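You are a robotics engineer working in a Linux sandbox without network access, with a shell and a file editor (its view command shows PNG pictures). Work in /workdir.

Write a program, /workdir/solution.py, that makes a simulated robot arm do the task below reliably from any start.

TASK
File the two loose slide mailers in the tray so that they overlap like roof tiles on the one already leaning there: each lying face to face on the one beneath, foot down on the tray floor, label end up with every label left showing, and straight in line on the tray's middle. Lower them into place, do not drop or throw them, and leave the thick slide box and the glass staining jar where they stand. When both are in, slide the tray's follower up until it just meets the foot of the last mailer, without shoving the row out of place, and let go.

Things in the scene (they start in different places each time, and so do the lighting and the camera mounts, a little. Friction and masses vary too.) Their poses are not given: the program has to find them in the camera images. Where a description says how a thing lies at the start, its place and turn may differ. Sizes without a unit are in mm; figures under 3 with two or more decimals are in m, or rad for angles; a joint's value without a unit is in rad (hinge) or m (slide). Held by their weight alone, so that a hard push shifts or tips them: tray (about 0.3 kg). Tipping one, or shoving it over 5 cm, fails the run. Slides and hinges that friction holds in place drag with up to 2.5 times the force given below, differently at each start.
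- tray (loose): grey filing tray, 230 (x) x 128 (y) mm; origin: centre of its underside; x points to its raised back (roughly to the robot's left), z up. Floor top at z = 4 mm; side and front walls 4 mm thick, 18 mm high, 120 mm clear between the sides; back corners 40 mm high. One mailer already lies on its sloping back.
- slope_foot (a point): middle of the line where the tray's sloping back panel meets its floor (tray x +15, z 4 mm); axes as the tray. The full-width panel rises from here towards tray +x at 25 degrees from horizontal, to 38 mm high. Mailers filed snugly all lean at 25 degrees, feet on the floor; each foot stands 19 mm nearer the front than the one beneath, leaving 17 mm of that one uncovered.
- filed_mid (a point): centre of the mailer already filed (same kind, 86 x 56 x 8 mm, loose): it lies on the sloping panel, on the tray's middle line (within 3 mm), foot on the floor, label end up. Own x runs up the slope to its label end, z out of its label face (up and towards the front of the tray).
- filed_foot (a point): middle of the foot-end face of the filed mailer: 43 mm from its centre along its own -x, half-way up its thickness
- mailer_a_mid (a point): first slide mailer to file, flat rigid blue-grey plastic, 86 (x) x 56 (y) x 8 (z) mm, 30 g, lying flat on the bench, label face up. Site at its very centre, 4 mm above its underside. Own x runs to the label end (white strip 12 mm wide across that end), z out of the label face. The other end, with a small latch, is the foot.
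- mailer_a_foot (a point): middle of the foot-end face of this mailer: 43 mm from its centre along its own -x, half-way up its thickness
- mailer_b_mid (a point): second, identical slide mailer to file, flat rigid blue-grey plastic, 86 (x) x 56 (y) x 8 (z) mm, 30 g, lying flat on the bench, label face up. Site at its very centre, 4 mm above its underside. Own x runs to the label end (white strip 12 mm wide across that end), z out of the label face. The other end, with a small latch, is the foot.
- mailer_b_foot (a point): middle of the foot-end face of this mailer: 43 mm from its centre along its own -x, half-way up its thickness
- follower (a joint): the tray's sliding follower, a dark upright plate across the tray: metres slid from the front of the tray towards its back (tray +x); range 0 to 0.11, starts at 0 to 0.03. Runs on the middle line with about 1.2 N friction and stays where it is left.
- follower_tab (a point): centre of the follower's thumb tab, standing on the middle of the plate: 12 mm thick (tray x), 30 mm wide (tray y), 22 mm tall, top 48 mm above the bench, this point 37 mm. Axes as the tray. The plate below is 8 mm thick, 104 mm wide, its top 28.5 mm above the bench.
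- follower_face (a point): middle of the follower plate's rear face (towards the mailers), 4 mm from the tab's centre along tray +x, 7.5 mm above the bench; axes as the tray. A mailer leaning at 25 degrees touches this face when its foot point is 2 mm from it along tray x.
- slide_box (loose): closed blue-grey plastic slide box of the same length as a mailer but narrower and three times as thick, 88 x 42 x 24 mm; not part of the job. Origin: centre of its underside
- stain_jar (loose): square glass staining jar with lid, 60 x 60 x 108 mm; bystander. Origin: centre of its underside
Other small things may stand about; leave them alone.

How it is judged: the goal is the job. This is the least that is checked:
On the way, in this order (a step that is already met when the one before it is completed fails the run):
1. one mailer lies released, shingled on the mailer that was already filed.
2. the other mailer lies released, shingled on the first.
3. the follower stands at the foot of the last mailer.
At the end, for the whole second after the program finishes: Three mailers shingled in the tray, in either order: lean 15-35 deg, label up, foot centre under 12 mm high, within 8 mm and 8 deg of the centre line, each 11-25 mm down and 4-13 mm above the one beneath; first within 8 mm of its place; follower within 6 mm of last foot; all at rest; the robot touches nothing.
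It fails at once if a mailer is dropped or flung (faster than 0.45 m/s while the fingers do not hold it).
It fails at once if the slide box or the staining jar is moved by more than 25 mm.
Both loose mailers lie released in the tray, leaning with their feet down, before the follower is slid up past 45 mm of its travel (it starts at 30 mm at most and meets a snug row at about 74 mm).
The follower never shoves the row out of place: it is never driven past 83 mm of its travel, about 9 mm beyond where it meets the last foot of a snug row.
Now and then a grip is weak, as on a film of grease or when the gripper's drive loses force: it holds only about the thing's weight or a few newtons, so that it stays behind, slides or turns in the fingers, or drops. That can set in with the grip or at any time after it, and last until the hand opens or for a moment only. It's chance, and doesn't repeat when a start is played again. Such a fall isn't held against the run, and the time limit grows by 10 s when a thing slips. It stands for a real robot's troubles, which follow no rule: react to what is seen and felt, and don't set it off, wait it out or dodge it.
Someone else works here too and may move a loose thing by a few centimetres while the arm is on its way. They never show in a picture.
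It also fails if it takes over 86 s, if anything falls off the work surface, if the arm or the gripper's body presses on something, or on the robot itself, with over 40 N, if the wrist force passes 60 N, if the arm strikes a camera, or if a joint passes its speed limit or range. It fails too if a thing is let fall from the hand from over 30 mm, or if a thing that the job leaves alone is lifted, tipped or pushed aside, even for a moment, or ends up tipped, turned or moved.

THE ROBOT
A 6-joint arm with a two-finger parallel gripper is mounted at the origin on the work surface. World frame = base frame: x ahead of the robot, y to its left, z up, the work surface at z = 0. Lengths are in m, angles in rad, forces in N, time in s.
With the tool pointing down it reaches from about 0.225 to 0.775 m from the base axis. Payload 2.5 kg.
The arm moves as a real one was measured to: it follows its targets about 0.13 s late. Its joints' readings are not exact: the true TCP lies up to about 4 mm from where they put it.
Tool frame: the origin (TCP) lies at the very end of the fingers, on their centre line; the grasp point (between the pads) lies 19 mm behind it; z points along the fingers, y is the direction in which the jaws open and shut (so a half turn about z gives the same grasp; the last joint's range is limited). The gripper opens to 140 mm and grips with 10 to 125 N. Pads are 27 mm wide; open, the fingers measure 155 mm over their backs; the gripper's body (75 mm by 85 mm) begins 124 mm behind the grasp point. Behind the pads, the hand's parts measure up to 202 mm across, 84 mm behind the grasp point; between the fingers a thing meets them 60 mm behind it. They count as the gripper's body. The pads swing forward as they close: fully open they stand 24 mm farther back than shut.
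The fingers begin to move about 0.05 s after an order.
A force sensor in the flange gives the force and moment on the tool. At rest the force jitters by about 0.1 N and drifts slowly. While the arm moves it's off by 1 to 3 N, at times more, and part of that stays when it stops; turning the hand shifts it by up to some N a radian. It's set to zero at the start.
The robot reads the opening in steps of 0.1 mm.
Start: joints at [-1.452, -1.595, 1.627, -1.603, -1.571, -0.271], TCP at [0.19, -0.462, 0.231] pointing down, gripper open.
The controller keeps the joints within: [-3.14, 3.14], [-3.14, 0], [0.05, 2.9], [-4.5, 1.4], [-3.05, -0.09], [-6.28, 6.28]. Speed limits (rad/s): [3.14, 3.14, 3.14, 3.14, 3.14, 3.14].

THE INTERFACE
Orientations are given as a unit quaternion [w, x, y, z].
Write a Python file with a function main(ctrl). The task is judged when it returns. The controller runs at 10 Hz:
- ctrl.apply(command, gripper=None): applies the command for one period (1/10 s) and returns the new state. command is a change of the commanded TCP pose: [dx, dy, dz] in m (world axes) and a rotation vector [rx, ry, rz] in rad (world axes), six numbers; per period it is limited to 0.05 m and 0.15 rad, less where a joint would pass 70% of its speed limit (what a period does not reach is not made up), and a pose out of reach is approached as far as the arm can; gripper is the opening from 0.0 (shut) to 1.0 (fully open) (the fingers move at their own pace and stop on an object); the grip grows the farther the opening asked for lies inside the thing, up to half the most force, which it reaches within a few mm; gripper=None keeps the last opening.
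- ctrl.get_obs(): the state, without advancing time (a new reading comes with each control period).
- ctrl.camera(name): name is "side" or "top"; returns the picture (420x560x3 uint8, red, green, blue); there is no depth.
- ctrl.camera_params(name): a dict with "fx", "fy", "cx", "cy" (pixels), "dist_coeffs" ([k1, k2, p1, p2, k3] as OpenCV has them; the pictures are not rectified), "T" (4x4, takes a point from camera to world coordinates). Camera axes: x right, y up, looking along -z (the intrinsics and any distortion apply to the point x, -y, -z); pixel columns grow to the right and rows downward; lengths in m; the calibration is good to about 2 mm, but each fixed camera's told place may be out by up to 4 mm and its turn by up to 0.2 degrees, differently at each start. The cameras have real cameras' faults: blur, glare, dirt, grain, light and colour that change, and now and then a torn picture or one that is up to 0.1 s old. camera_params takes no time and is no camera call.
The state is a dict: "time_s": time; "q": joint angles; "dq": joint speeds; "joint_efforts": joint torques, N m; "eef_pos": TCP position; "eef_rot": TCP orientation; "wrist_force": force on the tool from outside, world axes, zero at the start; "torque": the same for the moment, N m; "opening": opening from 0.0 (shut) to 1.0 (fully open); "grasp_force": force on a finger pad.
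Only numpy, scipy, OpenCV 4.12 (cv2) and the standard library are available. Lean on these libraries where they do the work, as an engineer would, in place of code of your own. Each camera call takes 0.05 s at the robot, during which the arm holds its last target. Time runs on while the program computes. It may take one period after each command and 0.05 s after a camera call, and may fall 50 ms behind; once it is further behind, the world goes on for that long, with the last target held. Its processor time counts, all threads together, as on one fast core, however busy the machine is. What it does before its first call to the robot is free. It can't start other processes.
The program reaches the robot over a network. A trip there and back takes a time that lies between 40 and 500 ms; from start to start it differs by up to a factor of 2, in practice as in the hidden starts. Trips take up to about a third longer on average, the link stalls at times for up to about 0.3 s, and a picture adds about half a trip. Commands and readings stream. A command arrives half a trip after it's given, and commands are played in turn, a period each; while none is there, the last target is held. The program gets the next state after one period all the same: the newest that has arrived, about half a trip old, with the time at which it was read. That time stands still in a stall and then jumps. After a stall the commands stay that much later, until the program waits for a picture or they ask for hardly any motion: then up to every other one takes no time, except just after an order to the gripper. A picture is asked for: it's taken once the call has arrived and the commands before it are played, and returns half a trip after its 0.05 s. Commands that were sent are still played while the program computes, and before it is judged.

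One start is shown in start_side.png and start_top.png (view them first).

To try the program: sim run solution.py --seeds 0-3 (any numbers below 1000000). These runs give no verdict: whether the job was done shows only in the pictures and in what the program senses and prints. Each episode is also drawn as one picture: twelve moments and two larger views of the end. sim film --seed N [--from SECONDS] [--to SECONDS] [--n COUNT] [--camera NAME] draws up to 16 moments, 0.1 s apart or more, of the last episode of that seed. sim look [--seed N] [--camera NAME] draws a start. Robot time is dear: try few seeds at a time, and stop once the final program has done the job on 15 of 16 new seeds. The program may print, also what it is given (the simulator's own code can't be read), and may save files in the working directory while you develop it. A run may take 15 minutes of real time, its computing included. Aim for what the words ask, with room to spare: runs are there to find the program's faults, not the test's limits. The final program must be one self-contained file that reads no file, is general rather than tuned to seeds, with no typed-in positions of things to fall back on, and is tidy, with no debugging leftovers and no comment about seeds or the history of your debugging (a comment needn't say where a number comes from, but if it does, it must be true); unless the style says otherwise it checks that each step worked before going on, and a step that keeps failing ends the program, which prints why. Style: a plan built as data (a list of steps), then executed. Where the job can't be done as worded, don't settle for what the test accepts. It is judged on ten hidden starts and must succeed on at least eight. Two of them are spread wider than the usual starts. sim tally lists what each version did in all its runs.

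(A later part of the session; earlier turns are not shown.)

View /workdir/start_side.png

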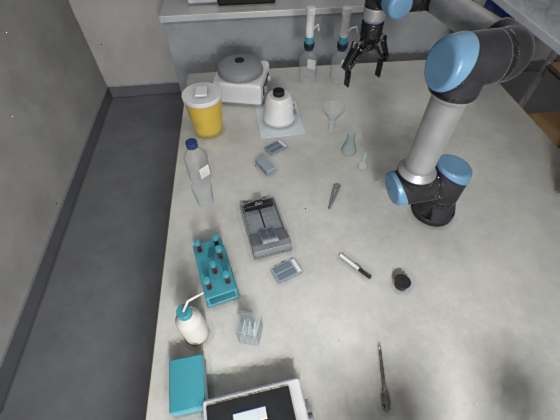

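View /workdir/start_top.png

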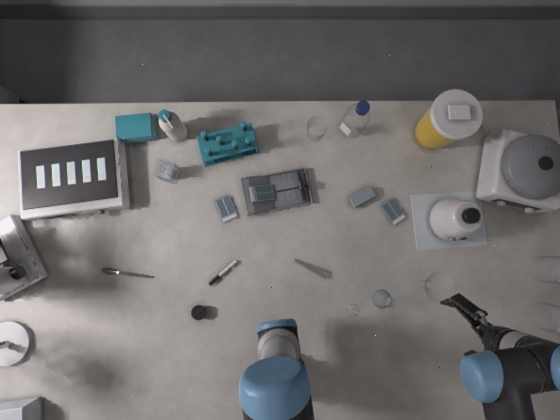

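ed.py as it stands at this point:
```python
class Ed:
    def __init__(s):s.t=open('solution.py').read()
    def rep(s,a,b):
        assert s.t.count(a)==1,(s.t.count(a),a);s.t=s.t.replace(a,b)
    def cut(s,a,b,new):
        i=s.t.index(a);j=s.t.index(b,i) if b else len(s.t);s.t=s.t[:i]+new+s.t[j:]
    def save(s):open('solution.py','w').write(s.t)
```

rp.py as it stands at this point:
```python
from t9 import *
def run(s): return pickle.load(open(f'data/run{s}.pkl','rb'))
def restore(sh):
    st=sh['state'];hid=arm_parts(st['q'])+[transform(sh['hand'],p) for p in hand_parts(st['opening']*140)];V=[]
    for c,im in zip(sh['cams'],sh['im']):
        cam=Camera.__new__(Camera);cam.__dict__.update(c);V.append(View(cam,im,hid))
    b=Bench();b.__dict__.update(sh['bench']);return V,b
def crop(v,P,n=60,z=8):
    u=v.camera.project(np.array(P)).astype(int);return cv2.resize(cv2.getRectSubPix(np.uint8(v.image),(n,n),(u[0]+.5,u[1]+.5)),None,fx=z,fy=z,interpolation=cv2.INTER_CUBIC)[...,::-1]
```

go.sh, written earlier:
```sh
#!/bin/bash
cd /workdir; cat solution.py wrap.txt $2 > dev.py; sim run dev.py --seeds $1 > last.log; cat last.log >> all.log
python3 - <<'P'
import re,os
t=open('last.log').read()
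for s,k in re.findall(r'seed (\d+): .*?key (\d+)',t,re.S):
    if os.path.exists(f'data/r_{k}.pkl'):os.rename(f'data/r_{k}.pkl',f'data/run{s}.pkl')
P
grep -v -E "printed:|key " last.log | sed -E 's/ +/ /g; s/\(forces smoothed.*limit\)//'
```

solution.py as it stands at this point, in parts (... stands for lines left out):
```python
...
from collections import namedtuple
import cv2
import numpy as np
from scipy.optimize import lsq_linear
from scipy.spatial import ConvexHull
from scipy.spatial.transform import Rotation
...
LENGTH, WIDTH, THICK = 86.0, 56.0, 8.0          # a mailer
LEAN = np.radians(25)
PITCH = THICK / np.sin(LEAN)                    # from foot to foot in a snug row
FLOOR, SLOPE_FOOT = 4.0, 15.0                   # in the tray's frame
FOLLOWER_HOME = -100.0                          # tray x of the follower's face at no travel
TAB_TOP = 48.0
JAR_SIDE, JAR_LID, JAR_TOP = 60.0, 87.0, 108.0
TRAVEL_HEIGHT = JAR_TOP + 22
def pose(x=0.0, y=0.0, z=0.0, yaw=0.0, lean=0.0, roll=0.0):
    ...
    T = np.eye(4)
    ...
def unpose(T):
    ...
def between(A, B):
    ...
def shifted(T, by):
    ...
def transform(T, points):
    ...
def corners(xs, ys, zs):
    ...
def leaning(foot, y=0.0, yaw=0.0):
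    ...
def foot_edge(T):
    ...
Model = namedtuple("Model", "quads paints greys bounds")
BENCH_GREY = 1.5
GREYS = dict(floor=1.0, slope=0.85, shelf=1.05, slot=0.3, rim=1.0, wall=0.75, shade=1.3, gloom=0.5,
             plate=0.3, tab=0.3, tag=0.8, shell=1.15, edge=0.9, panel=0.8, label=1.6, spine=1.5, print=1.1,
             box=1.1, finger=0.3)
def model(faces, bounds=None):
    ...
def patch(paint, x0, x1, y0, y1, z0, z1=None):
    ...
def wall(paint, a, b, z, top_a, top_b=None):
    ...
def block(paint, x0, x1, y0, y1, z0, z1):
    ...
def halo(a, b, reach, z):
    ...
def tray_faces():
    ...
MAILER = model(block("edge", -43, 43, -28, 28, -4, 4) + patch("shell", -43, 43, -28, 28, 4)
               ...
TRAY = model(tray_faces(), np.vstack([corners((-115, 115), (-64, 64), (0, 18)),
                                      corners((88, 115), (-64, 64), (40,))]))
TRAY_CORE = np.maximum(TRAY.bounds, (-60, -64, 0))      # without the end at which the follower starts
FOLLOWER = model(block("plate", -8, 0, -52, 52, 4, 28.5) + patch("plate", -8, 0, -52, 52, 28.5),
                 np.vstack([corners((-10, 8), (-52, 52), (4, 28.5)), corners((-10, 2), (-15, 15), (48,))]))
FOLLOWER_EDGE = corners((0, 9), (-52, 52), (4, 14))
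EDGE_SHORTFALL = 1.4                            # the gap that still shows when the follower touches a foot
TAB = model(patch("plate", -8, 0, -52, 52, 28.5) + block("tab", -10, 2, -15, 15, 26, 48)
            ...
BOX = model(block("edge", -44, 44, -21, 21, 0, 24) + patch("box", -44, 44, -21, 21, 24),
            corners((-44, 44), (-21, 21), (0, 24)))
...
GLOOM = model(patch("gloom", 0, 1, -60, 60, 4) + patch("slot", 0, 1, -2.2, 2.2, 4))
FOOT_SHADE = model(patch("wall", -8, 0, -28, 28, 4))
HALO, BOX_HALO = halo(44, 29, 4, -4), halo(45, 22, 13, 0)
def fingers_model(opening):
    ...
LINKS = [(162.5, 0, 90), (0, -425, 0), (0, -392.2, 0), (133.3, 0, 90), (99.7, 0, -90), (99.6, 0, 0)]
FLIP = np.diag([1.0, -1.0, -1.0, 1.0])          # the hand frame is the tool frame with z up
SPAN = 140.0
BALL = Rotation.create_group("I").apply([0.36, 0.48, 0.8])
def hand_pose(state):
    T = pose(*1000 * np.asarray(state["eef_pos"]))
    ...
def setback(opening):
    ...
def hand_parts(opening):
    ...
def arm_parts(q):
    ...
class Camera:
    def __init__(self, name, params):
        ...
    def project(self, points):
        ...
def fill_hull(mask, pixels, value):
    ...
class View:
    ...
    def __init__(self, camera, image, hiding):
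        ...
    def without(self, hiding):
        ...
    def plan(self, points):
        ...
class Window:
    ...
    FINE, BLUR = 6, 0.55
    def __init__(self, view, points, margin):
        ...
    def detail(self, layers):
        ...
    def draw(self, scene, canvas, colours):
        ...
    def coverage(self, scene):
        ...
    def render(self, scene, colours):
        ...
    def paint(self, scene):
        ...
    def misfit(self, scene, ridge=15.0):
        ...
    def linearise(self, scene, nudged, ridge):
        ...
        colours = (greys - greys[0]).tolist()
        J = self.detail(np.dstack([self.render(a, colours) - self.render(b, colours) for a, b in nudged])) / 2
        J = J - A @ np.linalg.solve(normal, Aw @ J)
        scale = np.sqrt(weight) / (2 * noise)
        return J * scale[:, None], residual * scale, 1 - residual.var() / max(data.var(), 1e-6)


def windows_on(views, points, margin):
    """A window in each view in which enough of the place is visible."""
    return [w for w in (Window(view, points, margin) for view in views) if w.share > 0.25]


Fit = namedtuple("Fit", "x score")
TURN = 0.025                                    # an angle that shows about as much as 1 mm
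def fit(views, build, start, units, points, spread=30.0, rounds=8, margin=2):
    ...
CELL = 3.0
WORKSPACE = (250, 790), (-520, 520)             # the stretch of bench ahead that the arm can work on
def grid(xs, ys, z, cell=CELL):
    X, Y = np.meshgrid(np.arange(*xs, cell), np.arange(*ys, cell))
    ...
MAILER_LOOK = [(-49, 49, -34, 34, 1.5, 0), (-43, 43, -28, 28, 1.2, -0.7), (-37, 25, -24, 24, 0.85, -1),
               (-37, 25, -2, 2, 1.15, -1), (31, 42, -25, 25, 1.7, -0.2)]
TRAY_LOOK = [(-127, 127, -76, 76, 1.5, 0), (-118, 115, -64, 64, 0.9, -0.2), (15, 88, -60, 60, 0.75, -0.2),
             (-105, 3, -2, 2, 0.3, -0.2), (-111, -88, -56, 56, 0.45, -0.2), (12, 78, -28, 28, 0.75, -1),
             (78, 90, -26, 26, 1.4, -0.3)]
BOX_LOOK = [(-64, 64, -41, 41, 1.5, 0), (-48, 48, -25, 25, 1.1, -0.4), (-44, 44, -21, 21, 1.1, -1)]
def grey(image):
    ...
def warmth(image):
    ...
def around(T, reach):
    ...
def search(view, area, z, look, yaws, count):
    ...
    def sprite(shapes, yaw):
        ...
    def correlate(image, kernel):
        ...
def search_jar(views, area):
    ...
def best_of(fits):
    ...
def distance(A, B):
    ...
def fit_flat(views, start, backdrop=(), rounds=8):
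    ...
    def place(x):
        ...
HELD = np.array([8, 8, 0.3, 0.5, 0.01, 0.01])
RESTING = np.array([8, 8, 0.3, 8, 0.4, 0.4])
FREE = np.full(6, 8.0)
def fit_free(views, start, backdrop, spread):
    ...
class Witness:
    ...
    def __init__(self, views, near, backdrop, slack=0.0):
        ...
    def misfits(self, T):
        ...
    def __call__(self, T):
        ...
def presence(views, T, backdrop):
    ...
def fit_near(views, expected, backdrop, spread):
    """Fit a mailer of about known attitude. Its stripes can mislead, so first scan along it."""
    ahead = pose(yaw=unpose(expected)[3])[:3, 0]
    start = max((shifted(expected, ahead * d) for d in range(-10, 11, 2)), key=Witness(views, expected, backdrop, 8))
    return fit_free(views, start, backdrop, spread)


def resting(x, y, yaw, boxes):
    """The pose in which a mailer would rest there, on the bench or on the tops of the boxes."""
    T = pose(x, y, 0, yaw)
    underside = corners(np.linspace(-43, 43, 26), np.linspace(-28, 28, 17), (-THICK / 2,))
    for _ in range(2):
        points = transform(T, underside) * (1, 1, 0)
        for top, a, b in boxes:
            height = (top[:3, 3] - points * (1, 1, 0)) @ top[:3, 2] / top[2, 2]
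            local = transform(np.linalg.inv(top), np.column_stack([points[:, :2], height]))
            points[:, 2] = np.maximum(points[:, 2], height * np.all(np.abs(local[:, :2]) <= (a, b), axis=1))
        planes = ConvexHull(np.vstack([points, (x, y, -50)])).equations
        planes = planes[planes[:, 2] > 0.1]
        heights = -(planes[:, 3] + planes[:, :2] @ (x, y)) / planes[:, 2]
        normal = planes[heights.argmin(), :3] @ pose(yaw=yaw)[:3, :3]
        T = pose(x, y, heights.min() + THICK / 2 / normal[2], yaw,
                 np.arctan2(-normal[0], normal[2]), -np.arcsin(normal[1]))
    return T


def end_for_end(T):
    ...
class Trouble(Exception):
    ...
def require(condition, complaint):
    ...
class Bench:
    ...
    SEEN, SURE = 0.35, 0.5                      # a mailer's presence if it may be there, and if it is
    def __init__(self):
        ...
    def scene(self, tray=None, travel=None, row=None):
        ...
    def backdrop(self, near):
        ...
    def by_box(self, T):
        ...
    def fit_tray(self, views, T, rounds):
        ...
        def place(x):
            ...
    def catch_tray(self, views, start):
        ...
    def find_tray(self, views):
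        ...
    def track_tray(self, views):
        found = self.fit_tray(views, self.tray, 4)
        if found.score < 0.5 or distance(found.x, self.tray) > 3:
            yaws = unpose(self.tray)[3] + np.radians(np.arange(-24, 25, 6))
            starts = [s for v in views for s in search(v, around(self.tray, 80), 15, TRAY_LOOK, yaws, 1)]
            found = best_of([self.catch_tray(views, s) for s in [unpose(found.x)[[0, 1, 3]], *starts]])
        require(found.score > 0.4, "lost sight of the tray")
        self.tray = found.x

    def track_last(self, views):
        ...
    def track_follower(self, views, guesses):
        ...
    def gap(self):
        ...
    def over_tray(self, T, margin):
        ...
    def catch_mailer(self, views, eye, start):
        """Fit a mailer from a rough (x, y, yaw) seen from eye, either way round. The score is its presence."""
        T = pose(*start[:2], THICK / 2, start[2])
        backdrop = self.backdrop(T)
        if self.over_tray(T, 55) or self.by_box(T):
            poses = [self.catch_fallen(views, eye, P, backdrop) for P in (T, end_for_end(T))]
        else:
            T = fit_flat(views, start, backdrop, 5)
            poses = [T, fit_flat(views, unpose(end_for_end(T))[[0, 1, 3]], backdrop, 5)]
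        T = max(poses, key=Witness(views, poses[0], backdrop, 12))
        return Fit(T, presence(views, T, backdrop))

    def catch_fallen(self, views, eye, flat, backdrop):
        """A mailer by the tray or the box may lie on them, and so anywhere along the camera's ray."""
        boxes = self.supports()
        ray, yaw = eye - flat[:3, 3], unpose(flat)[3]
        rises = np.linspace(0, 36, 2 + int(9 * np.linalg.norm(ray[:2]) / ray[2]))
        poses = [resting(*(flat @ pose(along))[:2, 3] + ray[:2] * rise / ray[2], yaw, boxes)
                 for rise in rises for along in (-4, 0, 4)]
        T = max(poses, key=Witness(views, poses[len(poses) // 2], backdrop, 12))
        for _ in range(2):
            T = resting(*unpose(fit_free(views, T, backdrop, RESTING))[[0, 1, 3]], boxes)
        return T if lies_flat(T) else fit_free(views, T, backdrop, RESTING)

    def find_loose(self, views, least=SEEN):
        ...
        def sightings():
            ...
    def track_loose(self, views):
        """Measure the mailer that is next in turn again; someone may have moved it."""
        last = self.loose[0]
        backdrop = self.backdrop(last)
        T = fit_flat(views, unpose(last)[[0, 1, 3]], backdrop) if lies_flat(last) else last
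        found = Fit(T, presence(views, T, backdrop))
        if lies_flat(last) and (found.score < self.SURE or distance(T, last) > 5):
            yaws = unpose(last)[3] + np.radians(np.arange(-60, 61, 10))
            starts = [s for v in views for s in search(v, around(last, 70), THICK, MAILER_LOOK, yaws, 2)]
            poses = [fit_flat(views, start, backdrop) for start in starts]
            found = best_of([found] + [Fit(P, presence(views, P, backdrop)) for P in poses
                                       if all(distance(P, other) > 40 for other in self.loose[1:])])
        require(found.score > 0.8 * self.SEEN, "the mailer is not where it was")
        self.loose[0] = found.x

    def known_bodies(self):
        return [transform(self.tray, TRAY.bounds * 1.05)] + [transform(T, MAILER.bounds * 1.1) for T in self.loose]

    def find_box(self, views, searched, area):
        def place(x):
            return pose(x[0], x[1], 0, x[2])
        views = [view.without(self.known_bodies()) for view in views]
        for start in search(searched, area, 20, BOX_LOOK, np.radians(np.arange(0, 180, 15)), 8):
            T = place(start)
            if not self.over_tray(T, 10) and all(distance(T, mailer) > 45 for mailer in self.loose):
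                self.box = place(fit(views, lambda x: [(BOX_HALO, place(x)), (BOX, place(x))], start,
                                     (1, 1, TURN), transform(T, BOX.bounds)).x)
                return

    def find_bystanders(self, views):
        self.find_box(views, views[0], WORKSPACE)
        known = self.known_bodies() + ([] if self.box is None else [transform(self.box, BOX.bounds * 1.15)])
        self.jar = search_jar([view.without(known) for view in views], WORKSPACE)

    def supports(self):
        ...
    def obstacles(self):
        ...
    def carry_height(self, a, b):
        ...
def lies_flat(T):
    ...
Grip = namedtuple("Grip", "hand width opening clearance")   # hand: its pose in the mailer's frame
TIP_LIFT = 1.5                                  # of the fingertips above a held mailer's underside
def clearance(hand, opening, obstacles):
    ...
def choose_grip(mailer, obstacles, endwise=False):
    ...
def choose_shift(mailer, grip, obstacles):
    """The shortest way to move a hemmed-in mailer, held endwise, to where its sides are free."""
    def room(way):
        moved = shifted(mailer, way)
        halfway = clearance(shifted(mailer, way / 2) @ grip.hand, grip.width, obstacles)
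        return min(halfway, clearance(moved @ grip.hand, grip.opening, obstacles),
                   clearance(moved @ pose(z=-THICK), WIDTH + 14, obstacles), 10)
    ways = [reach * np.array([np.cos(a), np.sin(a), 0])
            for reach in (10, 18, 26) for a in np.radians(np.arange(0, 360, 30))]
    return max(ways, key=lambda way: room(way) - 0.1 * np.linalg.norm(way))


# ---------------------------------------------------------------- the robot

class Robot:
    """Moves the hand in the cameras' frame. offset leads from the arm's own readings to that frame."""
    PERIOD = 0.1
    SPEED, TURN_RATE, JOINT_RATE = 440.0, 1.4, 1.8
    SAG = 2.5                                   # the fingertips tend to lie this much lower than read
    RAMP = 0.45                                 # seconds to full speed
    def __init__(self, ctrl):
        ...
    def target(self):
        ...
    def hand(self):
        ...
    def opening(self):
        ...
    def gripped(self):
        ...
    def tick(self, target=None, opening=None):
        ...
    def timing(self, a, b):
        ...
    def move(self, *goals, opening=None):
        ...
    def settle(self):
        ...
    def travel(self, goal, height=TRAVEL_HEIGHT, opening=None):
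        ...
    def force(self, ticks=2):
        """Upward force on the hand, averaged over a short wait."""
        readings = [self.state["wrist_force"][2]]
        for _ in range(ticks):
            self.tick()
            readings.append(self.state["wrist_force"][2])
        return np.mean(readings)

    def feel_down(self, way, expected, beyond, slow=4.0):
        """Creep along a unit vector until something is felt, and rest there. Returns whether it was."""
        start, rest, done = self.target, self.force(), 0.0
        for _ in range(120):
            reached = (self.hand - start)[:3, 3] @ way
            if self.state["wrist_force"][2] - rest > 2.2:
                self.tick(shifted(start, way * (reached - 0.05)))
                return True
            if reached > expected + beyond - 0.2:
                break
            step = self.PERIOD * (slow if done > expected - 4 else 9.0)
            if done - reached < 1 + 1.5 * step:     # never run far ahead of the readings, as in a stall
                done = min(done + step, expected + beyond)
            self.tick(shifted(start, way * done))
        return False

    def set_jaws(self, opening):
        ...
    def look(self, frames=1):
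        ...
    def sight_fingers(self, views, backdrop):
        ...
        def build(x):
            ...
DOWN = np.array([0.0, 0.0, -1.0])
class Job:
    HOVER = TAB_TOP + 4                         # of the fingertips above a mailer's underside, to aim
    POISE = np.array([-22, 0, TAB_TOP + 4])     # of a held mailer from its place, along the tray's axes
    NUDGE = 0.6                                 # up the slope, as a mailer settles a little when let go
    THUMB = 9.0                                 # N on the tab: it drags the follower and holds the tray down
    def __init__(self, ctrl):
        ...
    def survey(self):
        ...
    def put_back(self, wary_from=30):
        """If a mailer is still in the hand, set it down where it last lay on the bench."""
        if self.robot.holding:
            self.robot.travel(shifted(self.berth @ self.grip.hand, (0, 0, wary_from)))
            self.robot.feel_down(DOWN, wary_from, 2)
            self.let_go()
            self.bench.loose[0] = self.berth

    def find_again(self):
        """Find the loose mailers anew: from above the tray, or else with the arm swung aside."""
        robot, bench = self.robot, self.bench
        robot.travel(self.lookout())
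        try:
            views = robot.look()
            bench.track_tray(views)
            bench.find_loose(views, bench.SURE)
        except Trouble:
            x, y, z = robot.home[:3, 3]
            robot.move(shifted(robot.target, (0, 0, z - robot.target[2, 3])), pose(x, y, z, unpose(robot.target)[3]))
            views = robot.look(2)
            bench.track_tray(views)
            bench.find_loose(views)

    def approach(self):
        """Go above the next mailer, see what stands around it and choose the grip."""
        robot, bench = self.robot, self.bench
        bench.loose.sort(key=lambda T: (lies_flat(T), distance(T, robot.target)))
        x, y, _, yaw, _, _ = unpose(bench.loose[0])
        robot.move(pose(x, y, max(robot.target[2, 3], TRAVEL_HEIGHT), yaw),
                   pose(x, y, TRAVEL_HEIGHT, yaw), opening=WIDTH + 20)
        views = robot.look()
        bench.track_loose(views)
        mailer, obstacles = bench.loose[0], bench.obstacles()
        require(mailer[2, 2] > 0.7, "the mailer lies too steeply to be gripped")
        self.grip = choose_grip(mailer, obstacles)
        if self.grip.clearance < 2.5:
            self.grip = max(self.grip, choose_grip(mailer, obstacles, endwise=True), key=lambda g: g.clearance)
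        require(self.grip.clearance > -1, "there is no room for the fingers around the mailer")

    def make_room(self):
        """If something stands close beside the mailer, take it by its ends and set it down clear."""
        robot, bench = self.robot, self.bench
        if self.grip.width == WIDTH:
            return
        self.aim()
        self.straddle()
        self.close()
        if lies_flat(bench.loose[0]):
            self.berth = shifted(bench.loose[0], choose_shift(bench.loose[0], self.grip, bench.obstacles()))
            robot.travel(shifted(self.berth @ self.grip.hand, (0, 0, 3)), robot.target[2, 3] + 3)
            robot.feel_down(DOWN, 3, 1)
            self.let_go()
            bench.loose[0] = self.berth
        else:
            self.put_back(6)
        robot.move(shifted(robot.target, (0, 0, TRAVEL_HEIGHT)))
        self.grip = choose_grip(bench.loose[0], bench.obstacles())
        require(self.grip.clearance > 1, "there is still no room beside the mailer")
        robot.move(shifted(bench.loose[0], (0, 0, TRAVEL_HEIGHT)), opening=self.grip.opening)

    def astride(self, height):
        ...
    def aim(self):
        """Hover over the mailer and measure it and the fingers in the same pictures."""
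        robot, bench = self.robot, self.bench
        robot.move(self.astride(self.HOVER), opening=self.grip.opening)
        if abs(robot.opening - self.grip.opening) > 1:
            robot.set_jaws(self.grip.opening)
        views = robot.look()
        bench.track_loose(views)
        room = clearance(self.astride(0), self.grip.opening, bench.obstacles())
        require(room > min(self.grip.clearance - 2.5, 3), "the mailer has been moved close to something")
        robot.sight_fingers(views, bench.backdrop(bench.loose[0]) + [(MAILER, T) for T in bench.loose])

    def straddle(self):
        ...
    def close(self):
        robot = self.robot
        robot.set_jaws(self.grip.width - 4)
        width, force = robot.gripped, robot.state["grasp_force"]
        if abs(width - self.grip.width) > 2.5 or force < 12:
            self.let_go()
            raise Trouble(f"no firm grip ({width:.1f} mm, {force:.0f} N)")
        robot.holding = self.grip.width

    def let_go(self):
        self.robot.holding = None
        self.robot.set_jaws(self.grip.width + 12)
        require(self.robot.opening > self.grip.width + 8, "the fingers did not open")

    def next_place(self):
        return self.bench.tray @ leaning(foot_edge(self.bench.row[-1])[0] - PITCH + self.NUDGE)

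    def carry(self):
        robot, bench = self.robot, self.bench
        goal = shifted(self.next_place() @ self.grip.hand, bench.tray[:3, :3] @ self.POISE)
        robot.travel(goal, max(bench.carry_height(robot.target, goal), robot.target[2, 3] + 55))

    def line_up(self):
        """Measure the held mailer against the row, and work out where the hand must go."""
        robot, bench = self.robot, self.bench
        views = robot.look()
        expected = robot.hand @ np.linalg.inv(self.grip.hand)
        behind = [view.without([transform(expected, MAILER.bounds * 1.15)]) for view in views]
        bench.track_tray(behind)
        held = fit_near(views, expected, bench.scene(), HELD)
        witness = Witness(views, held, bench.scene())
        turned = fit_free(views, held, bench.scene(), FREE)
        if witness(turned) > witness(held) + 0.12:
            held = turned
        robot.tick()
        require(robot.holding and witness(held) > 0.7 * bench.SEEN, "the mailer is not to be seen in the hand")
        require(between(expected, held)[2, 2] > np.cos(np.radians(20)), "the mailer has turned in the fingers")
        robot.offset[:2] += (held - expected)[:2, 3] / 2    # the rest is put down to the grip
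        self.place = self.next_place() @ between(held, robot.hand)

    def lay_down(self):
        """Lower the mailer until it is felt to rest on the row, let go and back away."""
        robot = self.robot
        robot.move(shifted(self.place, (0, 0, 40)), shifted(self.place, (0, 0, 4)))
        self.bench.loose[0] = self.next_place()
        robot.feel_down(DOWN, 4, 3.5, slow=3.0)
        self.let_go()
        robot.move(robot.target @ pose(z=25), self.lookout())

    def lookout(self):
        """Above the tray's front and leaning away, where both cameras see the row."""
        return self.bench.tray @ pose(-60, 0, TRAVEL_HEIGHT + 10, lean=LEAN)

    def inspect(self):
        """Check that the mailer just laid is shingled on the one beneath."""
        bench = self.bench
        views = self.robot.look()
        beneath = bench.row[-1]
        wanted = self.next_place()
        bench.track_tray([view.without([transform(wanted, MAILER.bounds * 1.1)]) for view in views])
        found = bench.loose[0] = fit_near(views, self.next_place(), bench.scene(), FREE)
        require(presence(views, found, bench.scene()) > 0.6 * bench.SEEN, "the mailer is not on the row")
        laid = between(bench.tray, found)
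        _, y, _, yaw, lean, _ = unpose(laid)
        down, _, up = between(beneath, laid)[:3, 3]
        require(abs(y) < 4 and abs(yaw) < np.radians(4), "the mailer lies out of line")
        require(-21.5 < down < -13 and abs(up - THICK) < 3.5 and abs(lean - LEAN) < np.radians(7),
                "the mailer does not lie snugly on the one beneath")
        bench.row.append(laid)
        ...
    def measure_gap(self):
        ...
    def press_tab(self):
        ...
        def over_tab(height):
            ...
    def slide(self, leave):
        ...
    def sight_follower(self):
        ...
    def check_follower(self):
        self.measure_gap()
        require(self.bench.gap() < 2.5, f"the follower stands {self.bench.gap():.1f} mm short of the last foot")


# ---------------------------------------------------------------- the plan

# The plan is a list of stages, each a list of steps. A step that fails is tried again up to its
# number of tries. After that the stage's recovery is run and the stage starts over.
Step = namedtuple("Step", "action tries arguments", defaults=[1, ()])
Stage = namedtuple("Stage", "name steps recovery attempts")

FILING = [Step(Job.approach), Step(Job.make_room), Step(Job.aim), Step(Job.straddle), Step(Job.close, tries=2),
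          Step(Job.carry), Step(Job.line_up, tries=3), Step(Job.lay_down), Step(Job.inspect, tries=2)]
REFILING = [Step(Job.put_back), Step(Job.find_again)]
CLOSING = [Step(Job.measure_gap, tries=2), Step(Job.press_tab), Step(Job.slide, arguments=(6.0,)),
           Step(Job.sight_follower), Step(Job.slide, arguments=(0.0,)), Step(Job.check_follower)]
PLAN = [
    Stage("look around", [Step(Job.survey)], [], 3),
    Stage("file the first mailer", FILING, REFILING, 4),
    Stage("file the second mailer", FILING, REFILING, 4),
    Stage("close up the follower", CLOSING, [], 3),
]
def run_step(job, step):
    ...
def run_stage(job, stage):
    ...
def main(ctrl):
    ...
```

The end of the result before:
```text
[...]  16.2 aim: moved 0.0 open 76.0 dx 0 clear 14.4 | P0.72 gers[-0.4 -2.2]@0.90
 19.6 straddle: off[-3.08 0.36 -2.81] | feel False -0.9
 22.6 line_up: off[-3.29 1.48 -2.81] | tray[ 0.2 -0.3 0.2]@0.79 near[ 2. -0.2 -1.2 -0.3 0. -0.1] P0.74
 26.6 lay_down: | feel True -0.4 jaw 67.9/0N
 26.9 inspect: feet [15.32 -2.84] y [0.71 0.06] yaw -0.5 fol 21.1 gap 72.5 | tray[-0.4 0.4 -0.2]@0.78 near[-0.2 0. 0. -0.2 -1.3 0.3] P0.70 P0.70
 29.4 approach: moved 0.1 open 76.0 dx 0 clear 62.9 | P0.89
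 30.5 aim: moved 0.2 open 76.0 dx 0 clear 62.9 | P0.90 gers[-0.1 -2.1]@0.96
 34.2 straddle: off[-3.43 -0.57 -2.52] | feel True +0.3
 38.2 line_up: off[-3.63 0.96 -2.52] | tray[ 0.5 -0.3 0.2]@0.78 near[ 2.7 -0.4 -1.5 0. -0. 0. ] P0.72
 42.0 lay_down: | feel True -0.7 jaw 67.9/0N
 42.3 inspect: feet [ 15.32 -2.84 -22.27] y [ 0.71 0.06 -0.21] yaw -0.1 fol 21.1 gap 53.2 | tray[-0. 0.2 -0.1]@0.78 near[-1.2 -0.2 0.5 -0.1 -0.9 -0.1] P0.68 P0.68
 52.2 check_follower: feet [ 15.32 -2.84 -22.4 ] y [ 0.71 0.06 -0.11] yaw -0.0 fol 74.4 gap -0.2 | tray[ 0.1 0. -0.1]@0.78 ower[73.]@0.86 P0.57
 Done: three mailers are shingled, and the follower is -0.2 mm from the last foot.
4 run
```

```bash
cd /workdir; python3 - <<'E'
from ed import *
e=Ed()
e.rep('def resting(','''def unless_askew(views, T, backdrop, margin):
    """Pose T, unless a mailer in a freely fitted attitude explains the pictures clearly better."""
    free, witness = fit_free(views, T, backdrop, FREE), Witness(views, T, backdrop)
    return fit_free(views, free, backdrop, FREE) if witness(free) > witness(T) + margin else T


def resting(''')
e.rep('return T if lies_flat(T) else fit_free(views, T, backdrop, RESTING)','return T if lies_flat(T) else unless_askew(views, fit_free(views, T, backdrop, RESTING), backdrop, 0.05)')
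e.cut('        held = fit_near','        robot.tick()\n        require(robot.holding','        held = unless_askew(views, fit_near(views, expected, bench.scene(), HELD), bench.scene(), 0.12)\n')
e.rep('''        robot.tick()
        require(robot.holding and witness(held) > 0.7 * bench.SEEN,''','''        require(presence(views, held, bench.scene()) > 0.7 * bench.SEEN,''')
e.rep('''            found = best_of([self.catch_tray(views, s) for s in [unpose(found.x)[[0, 1, 3]], *starts]])
        require(found.score > 0.4,''','''            moved = best_of([self.catch_tray(views, s) for s in [unpose(found.x)[[0, 1, 3]], *starts]])
            found = moved if moved.score > found.score + 0.05 else found
        require(found.score > 0.3,''')
e.rep('(found.score < self.SURE or distance(T, last) > 5)','(found.score < 0.7 or distance(T, last) > 4)')
e.cut('            found = best_of([found] + [Fit(P','        require(found.score > 0.8','''            others = self.loose[1:] + [self.jar] + ([] if self.box is None else [self.box])
            moved = best_of([Fit(P, presence(views, P, backdrop)) for P in poses
                             if all(distance(P, other) > 40 for other in others)])
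            found = moved if moved.score > found.score + 0.03 else found
''')
e.rep('def find_box(self, views, searched, area):','def find_box(self, views):');e.rep('search(searched, area, 20','search(views[0], WORKSPACE, 20');e.rep('self.find_box(views, views[0], WORKSPACE)','self.find_box(views)')
e.rep('''        views = [view.without(self.known_bodies()) for view in views]''','''        rest = [view.without(self.known_bodies()) for view in views]''');e.rep('place(fit(views, lambda x: [(BOX_HALO','place(fit(rest, lambda x: [(BOX_HALO')
e.rep('440.0, 1.4, 1.8','440.0, 1.4, 1.65')
e.rep('beyond, slow=4.0):','beyond, slow=4.0, firmly=2.2):');e.rep('- rest > 2.2','- rest > firmly')
e.cut('        if self.robot.holding:\n','    def approach','''        robot = self.robot
        if robot.holding:
            goal = self.berth @ self.grip.hand
            robot.travel(shifted(goal, (0, 0, wary_from)))
            robot.feel_down(DOWN, wary_from, 2)
            if robot.target[2, 3] > goal[2, 3] + 3:     # it hangs askew: ease the grip so that it swivels flat
                robot.set_jaws(self.grip.width - 0.7)
                robot.feel_down(DOWN, robot.target[2, 3] - goal[2, 3], 0, firmly=8.0)
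            self.let_go()
            self.bench.loose[0] = self.berth

    def find_again(self):
        """Find the loose mailers anew: from close by, or else with the arm swung aside."""
        robot, bench = self.robot, self.bench
        risen = shifted(robot.target, (0, 0, TRAVEL_HEIGHT - robot.target[2, 3]))
        robot.travel(self.lookout() if bench.over_tray(risen, 130) else risen)
        try:
            views = robot.look()
            bench.track_tray(views)
            bench.find_loose(views, bench.SURE)
        except Trouble:
            x, y, z = robot.home[:3, 3]
            robot.move(shifted(robot.target, (0, 0, z - robot.target[2, 3])), pose(x, y, z, unpose(robot.target)[3]))
            views = robot.look(2)
            bench.track_tray(views)
            bench.find_loose(views)

''')
e.save()
E
python3 - <<'E'
from rp import *
ims=[]
for s in (11,12,13,14):
    V,b=restore([x for x in run(s)['shots'] if x['step']=='find_again'][0]);t=time.time();b.track_tray(V);b.find_loose(V,.5)
    T=[T for T in b.loose if not lies_flat(T)][0];print(s,unpose(T)*[1,1,1,57.3,57.3,57.3],presence(V,T,b.scene()),time.time()-t)
    if s>12:
      for v in V:ims+=show(v,b.scene()+[(MAILER,T)],transform(T,MAILER.bounds),54,8,10)
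cv2.imwrite('z1.png',vis.tile(ims,4))
E
sed -i 's/50, 50/60, 60/' tight.txt; F='carry: \||press_tab|close: \| jaw 53.5|drawn|measure_gap:|sight_foll'; ./go.sh 132 tight.txt | grep -v -E "$F"
```

View /workdir/z1.png

```text
11 [477.6  -33.65  20.54  70.59  16.44   0.31] 0.7793069962533777 1.6189916133880615
12 [469.3  180.86  20.75  76.56  16.59   0.04] 0.75090637692766 3.9849350452423096
13 [602.86 -10.26  36.98  64.96 -59.37  -2.45] 0.8022112425898265 5.456762313842773
14 [ 561.33 -118.55   22.05   72.35  -16.54   14.5 ] 0.7070198529918276 0.817230224609375
seed 132: ran (39.87 s, 1.33 s of it while the program computed)
 peaks : {'wrist_N': 9.53, 'joint_speed': 0.53}
 0.5 survey: tray[571.5 87.2 105.2] foot[15.2 1. ] fol 27.7 [ 552.2 -353.6 4. -152. -0. 0. ] [588.7 365.5 4. 80.4 -0. 0. ] | ower[26.3]@0.89 tray[-0.6 0.1 -0. ]@0.80
 4.2 approach: moved 0.3 open 76.0 dx 0 clear 81.0 | P0.83
 5.4 aim: moved 0.5 open 76.0 dx 0 clear 81.0 | P0.85 gers[-1.4 1. ]@0.95
 9.2 straddle: off[-1.41 0.98 -2.57] | feel True -0.1
 13.1 line_up: off[-1.64 0.59 -2.57] | tray[ 0.3 -0.4 0.1]@0.79 near[-0.5 0.7 0.4 -0. -0. -0. ] P0.80 P0.80
 16.9 lay_down: | feel True -1.3 jaw 67.9/0N
 17.2 inspect: feet [15.2 -3.36] y [0.95 0.13] yaw -0.2 fol 27.7 gap 65.5 | tray[-0.6 0.4 0. ]@0.79 near[ 0.4 0.1 1.1 -0.3 -1.3 0.8] P0.73 P0.73
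 19.3 approach: moved 0.9 open 106.0 dx 0 clear 34.2 | P0.78
 21.5 s, make_room: the mailer is not where it was
 21.5 make_room: | P0.00 P0.06
 22.8 find_again: tray[571.1 87.3 105.3] foot[15.2 1. ] fol 27.7 [588.8 366.6 4. 80.3 -0. 0. ] | tray[ 0.5 0.3 -0. ]@0.75
 25.0 approach: moved 0.1 open 106.0 dx 0 clear 34.2 | P0.78
 27.2 s, make_room: the mailer is not where it was
 27.2 make_room: | P0.00 P0.06
 28.4 find_again: tray[571.1 87.3 105.3] foot[15.2 1. ] fol 27.7 [588.8 366.6 4. 80.4 -0. 0. ] | tray[ 0. -0. 0.]@0.75
 30.7 approach: moved 0.1 open 106.0 dx 0 clear 34.2 | P0.78
 32.9 s, make_room: the mailer is not where it was
 32.9 make_room: | P0.00 P0.06
 34.1 find_again: tray[571.1 87.2 105.3] foot[15.2 1. ] fol 27.7 [588.8 366.6 4. 80.4 -0. 0. ] | tray[-0.1 0.1 -0. ]@0.77
 36.4 approach: moved 0.2 open 106.0 dx 0 clear 34.2 | P0.78
 38.5 s, make_room: the mailer is not where it was
 38.5 make_room: | P0.00 P0.06
 Stopped: could not file the second mailer, because the mailer is not where it was.
1 run
```

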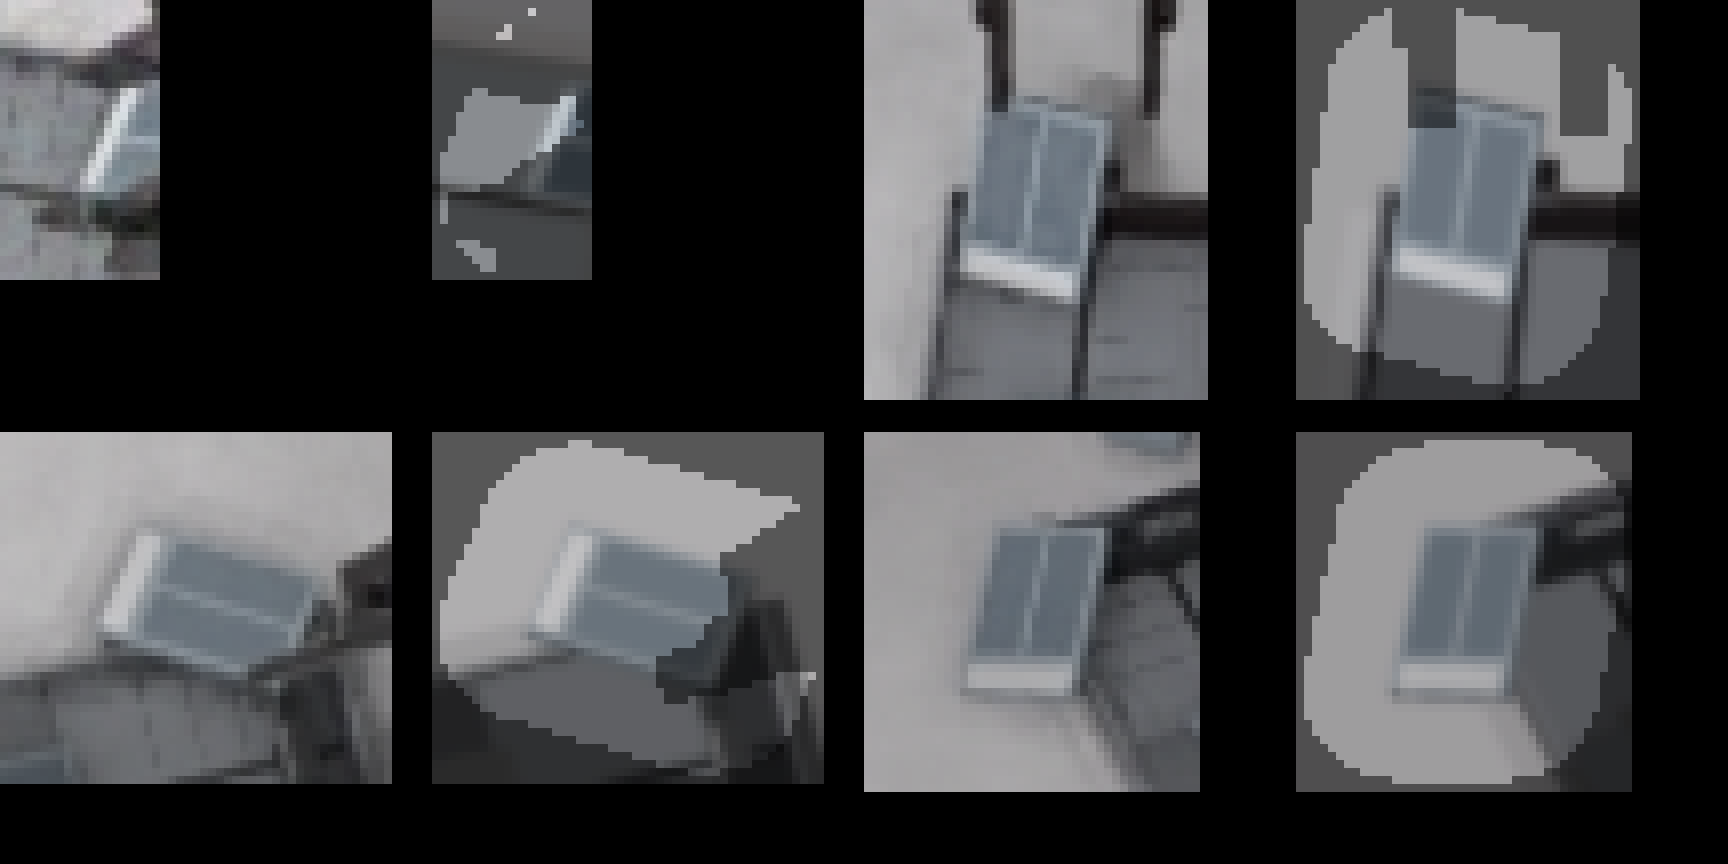

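```bash
cd /workdir; python3 - <<'E'
from ed import *
e=Ed()
e.rep('unless_askew(views, fit_free(views, T, backdrop, RESTING), backdrop, 0.05)','fit_free(views, T, backdrop, RESTING)')
e.rep('''backdrop, 12))
        return Fit(T,''','''backdrop, 12))
        if not lies_flat(T) and presence(views, T, backdrop) > self.SEEN / 2:
            T = unless_askew(views, T, backdrop, 0.05)
        return Fit(T,''')
e.rep('mailer[2, 2] > 0.7','mailer[2, 2] > 0.45')
e.rep('''        bench.track_loose(views)
        room = clearance(self.astride(0)''','''        if windows_on(views, transform(bench.loose[0], MAILER.bounds), 2, share=0.4):     # the hand may hide it
            bench.track_loose(views)
        room = clearance(self.astride(5)''')
e.rep('def windows_on(views, points, margin):','def windows_on(views, points, margin, share=0.25):');e.rep('for view in views) if w.share > 0.25]','for view in views) if w.share > share]')
e.rep('''        if self.grip.width == WIDTH:
            return
''','''        if self.grip.width == WIDTH:
            return
        robot.move(self.astride(TRAVEL_HEIGHT), opening=self.grip.opening)
''')
e.save()
E
F='carry: \||press_tab|close: \| jaw 53.5|drawn|measure_gap:|sight_foll'; ./go.sh 132 tight.txt | grep -v -E "$F";  ./go.sh 13 drop.txt | grep -v -E "$F"; ./go.sh 15-17 drop.txt | grep -v -E "$F"
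```

```text
seed 132: ran (56.23 s, 2.1 s of it while the program computed)
 peaks : {'wrist_N': 11.36, 'joint_speed': 0.58}
 0.5 survey: tray[571.5 87.2 105.2] foot[15.2 1. ] fol 27.7 [ 552.2 -353.6 4. -152. -0. 0. ] [588.7 365.5 4. 80.4 -0. 0. ] | ower[26.3]@0.89 tray[-0.6 0.1 -0. ]@0.80
 4.2 approach: moved 0.2 open 76.0 dx 0 clear 81.0 | P0.84
 5.4 aim: moved 0.6 open 76.0 dx 0 clear 81.0 | P0.85 gers[-1.4 1. ]@0.95
 9.2 straddle: off[-1.42 1.04 -2.6 ] | feel True -0.1
 13.0 line_up: off[-1.61 0.66 -2.6 ] | tray[ 0.2 -0.3 0.1]@0.78 near[-0.4 0.6 0.5 0.1 -0. 0. ] P0.80 P0.80
 16.9 lay_down: | feel True -1.3 jaw 67.9/0N
 17.2 inspect: feet [15.2 -3.45] y [0.95 0.15] yaw -0.1 fol 27.7 gap 65.5 | tray[-0.5 0.3 0.1]@0.79 near[ 0.4 0.3 1.1 -0.6 -1.2 2. ] P0.73 P0.73
 19.3 approach: moved 0.9 open 106.0 dx 0 clear 34.2 | P0.78
 32.1 make_room: | gers[-5. -5.]@0.00 feel True -0.4 jaw 83.4/43N feel True -0.5 jaw 97.9/0N
 33.4 aim: moved 2.2 open 76.0 dx -21 clear 12.4 | P0.82 gers[ 0.6 -1.8]@0.88
 37.3 straddle: off[-1.02 -1.1 -2.57] | feel True +0.4
 40.3 line_up: off[-1.63 -0.01 -2.57] | tray[ 0.7 0.1 -0.2]@0.79 near[ 2.1 0.6 -1.2 -0.1 0. -0. ] P0.76 P0.76
 44.3 lay_down: | feel True -0.8 jaw 67.9/0N
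 44.5 inspect: feet [ 15.2 -3.45 -22.14] y [0.95 0.15 0.21] yaw -0.3 fol 27.7 gap 46.7 | tray[-0.1 -0.1 0.2]@0.78 near[ 1. 0. 1.6 -0.1 -1.5 -0.3] P0.74 P0.74
 54.8 check_follower: feet [ 15.2 -3.45 -22.43] y [0.95 0.15 0.4 ] yaw -0.6 fol 74.4 gap -0.5 | tray[0.4 0.1 0.1]@0.78 ower[73.]@0.89 P0.66
 Done: three mailers are shingled, and the follower is -0.5 mm from the last foot.
1 run
seed 13: ran (85.35 s, 19.69 s of it while the program computed)
 peaks : {'wrist_N': 23.58, 'joint_speed': 0.53}; upsets: ['mailer_a was moved 32 mm at 2.0 s']
 0.4 survey: tray[594.7 89.6 80.7] foot[14.53 2.33] fol -0.6 [ 404.3 -339.3 4. -80.9 -0. 0. ] [ 635.1 -337.7 4. -99. -0. 0. ] | ower[-2.]@0.95 tray[-0.4 -0.1 -0.1]@0.75
 3.3 approach: moved 32.1 open 76.0 dx 0 clear 153.5 | P0.49 P0.90 P0.18 P0.90 P0.18
 4.7 aim: moved 0.1 open 76.0 dx 0 clear 153.5 | P0.85 gers[-3. 0.2]@0.86
 8.3 straddle: off[-2.98 0.18 -2.4 ] | feel True +0.1
 12.6 line_up: off[-2.57 1.19 -2.4 ] | tray[ 0. 0.4 -0.3]@0.75 near[ 2. -0.5 -0.8 -0.1 0. -0.1] P0.70 P0.70
 16.8 lay_down: | feel True -0.6 jaw 67.9/0N
 17.0 inspect: feet [14.53 -4.87] y [1.8 0.35] yaw -0.2 fol -0.6 gap 92.3 | tray[-0.2 -0.3 0.1]@0.74 near[-0.9 0.6 0.8 -0.5 -1.7 1.4] P0.69 P0.69
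 20.6 approach: moved 0.9 open 76.0 dx 0 clear 286.0 | P0.80
 21.9 aim: moved 0.3 open 76.0 dx 0 clear 286.0 | P0.80 gers[0.6 0.3]@0.93
 25.6 straddle: off[-1.98 1.44 -2.88] | feel True -0.5
 INJECT drop at 144
 29.0 s, carry: the mailer slipped out of the fingers
 36.8 find_again: tray[594.7 89.8 80.6] foot[14.53 2.33] fol -0.6 [619.5 -45.7 20.7 20.1 -0.1 38.5] | tray[ 0.4 -0. 0.1]@0.74 tray[ 0. -0. 0.]@0.75
 42.4 approach: moved 0.0 open 76.0 dx 7 clear 8.8 | P0.37
 43.8 aim: moved 0.0 open 76.0 dx 7 clear 8.8 | P0.45 gers[-0.2 -0.1]@0.89
 45.9 s, straddle: the fingers landed on something
 45.9 straddle: off[-2.23 1.3 -2.88] | feel True -12.2
 55.2 find_again: tray[594.8 89.8 80.6] foot[14.53 2.33] fol -0.6 [619.5 -45.7 20.7 20. 0. 38.5] | tray[-0. 0.1 -0. ]@0.74 tray[ 0. -0.1 0. ]@0.76
 60.8 approach: moved 0.0 open 76.0 dx 7 clear 8.8 | P0.38
 62.3 aim: moved 0.0 open 76.0 dx 7 clear 8.8 | P0.45 gers[0. 0.1]@0.89
 64.4 s, straddle: the fingers landed on something
 64.4 straddle: off[-2.22 1.42 -2.88] | feel True -12.2
 74.3 find_again: tray[594.8 89.8 80.6] foot[14.53 2.33] fol -0.6 [619.6 -45.7 20.7 19.9 0. 38.4] | tray[-0. 0. -0.]@0.74 tray[-0. -0.1 0. ]@0.76
 80.5 approach: moved 0.0 open 76.0 dx 7 clear 8.9 | P0.38
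 81.9 aim: moved 0.0 open 76.0 dx 7 clear 8.9 | P0.45 gers[-0. -0.1]@0.89
 84.0 s, straddle: the fingers landed on something
 84.0 straddle: off[-2.23 1.37 -2.88] | feel True -12.2
 Stopped: could not file the second mailer, because the fingers landed on something.
1 run
seed 15: ran (77.23 s, 13.01 s of it while the program computed)
 peaks : {'wrist_N': 15.64, 'joint_speed': 0.63}
 0.5 survey: tray[585.8 10.3 71.9] foot[15.67 -2.03] fol 12.1 [433.8 440.1 4. -85.2 -0. 0. ] [ 578.7 -258.7 4. -121.9 -0. 0. ] | ower[10.7]@0.85 tray[-0.5 0.1 0.2]@0.81
 3.6 approach: moved 0.3 open 76.0 dx 0 clear 82.3 | P0.81
 4.8 aim: moved 0.3 open 76.0 dx 0 clear 82.3 | P0.83 gers[-4.9 4.5]@0.90
 8.7 straddle: off[-4.94 4.45 -2.6 ] | feel True -0.1
 INJECT drop at 168
 11.5 s, carry: the mailer slipped out of the fingers
 18.4 s, find_again: only 1 of 2 loose mailers are to be seen label up
 18.4 find_again: tray[585.7 10.3 71.9] foot[15.67 -2.03] fol 12.1 [ 578.3 -259. 4. -121.9 -0. 0. ] [433.8 440.1 4. -85.2 -0. 0. ] | tray[ 0. 0. -0.]@0.79 tray[-0. -0. 0.]@0.80
 27.6 find_again: tray[585.7 10.3 71.9] foot[15.67 -2.03] fol 12.1 [433.8 440.1 4. -85.1 -0. 0. ] [ 550.5 -156.3 4. -33.6 -0. 0. ] | tray[-0. -0. 0.]@0.80 tray[ 0. 0. -0.]@0.80
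 35.2 approach: moved 1.9 open 70.0 dx 0 clear 9.0 | P0.56 P-0.79 P-1.25 P0.34 P-0.72
 36.5 aim: moved 2.9 open 70.0 dx 0 clear 9.0 | P0.29 P-0.84 P-1.18 P0.23 P-0.77 gers[ 0.4 -0.6]@0.82
 40.5 straddle: off[-4.53 3.88 -2.51] | feel True +0.1
 44.0 line_up: off[-4.16 2.73 -2.51] | tray[ 0.2 0.7 -0.4]@0.80 near[-1.9 -1.4 0.6 0. -0. 0. ] P0.39 P0.39
 47.9 lay_down: | feel True -1.5 jaw 67.9/0N
 48.1 inspect: feet [15.67 -3.94] y [-2.32 1.42] yaw -1.6 fol 12.1 gap 79.8 | tray[-0.4 -0.5 0.4]@0.80 near[-0.9 1.1 -2.2 -2.3 -2.3 0.4] P0.25 P0.25
 51.7 approach: moved 0.3 open 76.0 dx 0 clear 192.0 | P0.84
 52.9 aim: moved 0.3 open 76.0 dx 0 clear 192.0 | P0.76 gers[ 2.4 -2.3]@0.83
 56.8 straddle: off[-1.72 0.4 -2.4 ] | feel True +0.1
 61.3 line_up: off[-3.01 2.21 -2.4 ] | tray[ 0.5 0.6 -0.3]@0.77 near[ 2.3 3.6 -1.2 -0.4 0. -0.2] P0.74 P0.74
 65.2 lay_down: | feel True -0.8 jaw 67.9/0N
 65.5 inspect: feet [ 15.67 -3.94 -23.9 ] y [-2.32 1.42 0.72] yaw 0.1 fol 12.1 gap 60.5 | tray[ 0. -0.5 0.2]@0.77 near[-1.6 0.7 1.2 0. -1.7 0. ] P0.67 P0.67
 75.8 check_follower: feet [ 15.67 -3.94 -23.62] y [-2.32 1.42 0.45] yaw 0.5 fol 72.4 gap 0.3 | tray[-0. -0.1 0.1]@0.76 ower[71.]@0.67 P0.60
 Done: three mailers are shingled, and the follower is 0.3 mm from the last foot.
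seed 16: ran (55.43 s, 3.27 s of it while the program computed)
 peaks : {'wrist_N': 16.8, 'joint_speed': 0.52}; upsets: ['mailer_a was moved 20 mm at 29.9 s']
 0.5 survey: tray[625.2 64.3 83.9] foot[14.96 -2.18] fol 24.9 [ 392.8 -343.1 4. -175.3 -0. 0. ] [414.1 357.5 4. 109.4 -0. 0. ] | ower[23.5]@0.94 tray[-1. 0.5 0.1]@0.75
 4.5 approach: moved 0.8 open 76.0 dx 0 clear 182.9 | P0.81
 5.6 aim: moved 0.4 open 76.0 dx 0 clear 182.9 | P0.81 gers[-1.1 -3. ]@0.93
 9.6 straddle: off[-1.14 -3.03 -2.21] | feel True +0.3
 INJECT drop at 8
 13.2 s, carry: the mailer slipped out of the fingers
 14.7 find_again: tray[624.3 64.3 83.5] foot[14.96 -2.18] fol 24.9 [624.3 74.5 21.4 89.1 17.1 -0.5] [414.1 357.5 4. 109.3 -0. 0. ] | tray[-0. 1. -0.4]@0.49
 17.4 approach: moved 0.0 open 76.0 dx 0 clear 9.2 | P0.72
 18.7 aim: moved 0.0 open 76.0 dx 0 clear 9.2 | P0.76 gers[-0.3 0.4]@0.70
 22.4 straddle: off[-1.46 -2.58 -2.21] | feel False -0.5
 24.6 line_up: off[-1.49 -2.07 -2.21] | tray[ 0.5 0.2 -0.3]@0.69 near[ 0.9 0.2 -0.4 -0.7 0. -0.3] P0.80 P0.80
 28.6 lay_down: | feel True -0.8 jaw 67.9/0N
 28.9 inspect: feet [14.96 -3.37] y [-2.44 0.05] yaw 0.1 fol 24.9 gap 68.3 | tray[-0.7 -0.4 0.7]@0.71 near[-0. 0.1 0.2 -0.2 -1.6 0.2] P0.67 P0.67
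 31.2 approach: moved 19.7 open 76.0 dx 0 clear 75.8 | P0.28 P0.75 P0.13
 32.5 aim: moved 0.1 open 76.0 dx 0 clear 75.8 | P0.69 P0.04 P0.17 gers[ 0.5 -3.8]@0.80
 36.4 straddle: off[-0.95 -5.84 -2.32] | feel True -0.1
 39.6 line_up: off[-1.27 -4.18 -2.32] | tray[ 0.8 0.5 -0.6]@0.71 near[ 2.9 1. -1.4 -0.4 0. -0.2] P0.73 P0.73
 43.6 lay_down: | feel True -0.8 jaw 67.9/0N
 43.9 inspect: feet [ 14.96 -3.37 -22.89] y [-2.44 0.05 0.26] yaw 0.4 fol 24.9 gap 48.6 | tray[-0.2 -0.1 0.2]@0.70 near[-1. 0.3 1.2 0.3 -2. 0.2] P0.67 P0.67
 54.0 check_follower: feet [ 14.96 -3.37 -22.81] y [-2.44 0.05 0.64] yaw 0.3 fol 74.1 gap -0.4 | tray[ 0.5 0.3 -0.2]@0.73 ower[72.7]@0.81 P0.64
 Done: three mailers are shingled, and the follower is -0.4 mm from the last foot.
seed 17: ran (84.73 s, 16.8 s of it while the program computed)
 peaks : {'wrist_N': 11.0, 'joint_speed': 0.57}
 0.4 survey: tray[666.2 -74.6 84.6] foot[14.76 -0.79] fol 17.1 [ 521.3 -352.4 4. -88.8 -0. 0. ] [477.5 157.7 4. -60.3 -0. 0. ] | ower[15.7]@0.92 tray[-1.1 0.2 -0. ]@0.74
 3.9 approach: moved 0.1 open 76.0 dx 0 clear 17.5 | P0.85
 5.0 aim: moved 0.5 open 76.0 dx 0 clear 17.5 | P0.86 gers[-5. 1.3]@0.90
 8.7 straddle: off[-5.03 1.27 -2.58] | feel True -0.1
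 13.0 line_up: off[-4.68 1.66 -2.58] | tray[ 0.3 0.2 -0.1]@0.74 near[ 0.7 -0.6 -0.5 0.9 0. 0.4] P0.78 P0.78
 17.5 lay_down: | feel True -0.5 jaw 67.9/0N
 17.8 inspect: feet [14.76 -3.53] y [-0.24 0.58] yaw 0.2 fol 17.1 gap 75.8 | tray[-1.1 -0.2 0. ]@0.73 near[-0.7 0.5 -0.5 0. -1.8 0.3] P0.70 P0.70
 21.1 approach: moved 0.7 open 76.0 dx 0 clear 151.7 | P0.83
 22.2 aim: moved 0.2 open 76.0 dx 0 clear 151.7 | P0.85 gers[-0.2 -1.2]@0.93
 25.8 straddle: off[-4.88 0.46 -2.4 ] | feel True +0.2
 INJECT drop at 88
 29.0 s, carry: the mailer slipped out of the fingers
 36.9 find_again: tray[666.3 -74.8 84.5] foot[14.76 -0.79] fol 17.1 [ 448.8 -281.7 28. -110.3 0.2 -0. ] | tray[ 0.6 -0.1 -0.1]@0.55 tray[ 0.1 -0.1 0. ]@0.56
 43.6 approach: moved 0.0 open 76.0 dx 0 clear 12.1 | P0.49
 44.6 aim: moved 0.0 open 76.0 dx 0 clear 12.1 | P0.49 gers[-0.5 0.3]@0.92
 48.1 straddle: off[-5.42 0.76 -2.4 ] | feel False -0.0
 49.0 s, close: no firm grip (52.0 mm, 0 N)
 49.7 s, close: no firm grip (52.0 mm, 0 N)
 49.7 close: | jaw 52.0/0N jaw 67.9/0N jaw 52.0/0N jaw 67.9/0N
 50.9 find_again: tray[666.2 -74.7 84.4] foot[14.76 -0.79] fol 17.1 [ 453.8 -268.1 27.9 69.4 0.1 -0. ] | tray[ 0. 0. -0.1]@0.57
 56.4 approach: moved 0.0 open 76.0 dx 0 clear 13.0 | P0.53
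 57.4 aim: moved 0.0 open 76.0 dx 0 clear 13.0 | P0.53 gers[0.1 0.9]@0.86
 60.9 straddle: off[-5.29 1.62 -2.4 ] | feel False -0.0
 61.8 s, close: no firm grip (52.0 mm, 0 N)
 62.5 s, close: no firm grip (52.0 mm, 0 N)
 62.5 close: | jaw 52.0/0N jaw 67.9/0N jaw 52.0/0N jaw 67.9/0N
 71.0 find_again: tray[666.3 -74.8 84.5] foot[14.76 -0.79] fol 17.1 [ 453.1 -268.7 27.9 -111.3 -0.1 -0. ] | tray[-0. 0. -0.]@0.55 tray[-0. -0. 0.1]@0.56
 77.3 approach: moved 0.0 open 76.0 dx 0 clear 12.4 | P0.53
 78.3 aim: moved 0.0 open 76.0 dx 0 clear 12.4 | P0.51 gers[ 0.1 -0. ]@0.83
 81.8 straddle: off[-5.18 1.61 -2.4 ] | feel False -0.0
 82.7 s, close: no firm grip (52.0 mm, 0 N)
 83.4 s, close: no firm grip (52.0 mm, 0 N)
 83.4 close: | jaw 52.0/0N jaw 67.9/0N jaw 52.0/0N jaw 67.9/0N
 Stopped: could not file the second mailer, because no firm grip (52.0 mm, 0 N).
3 run
```

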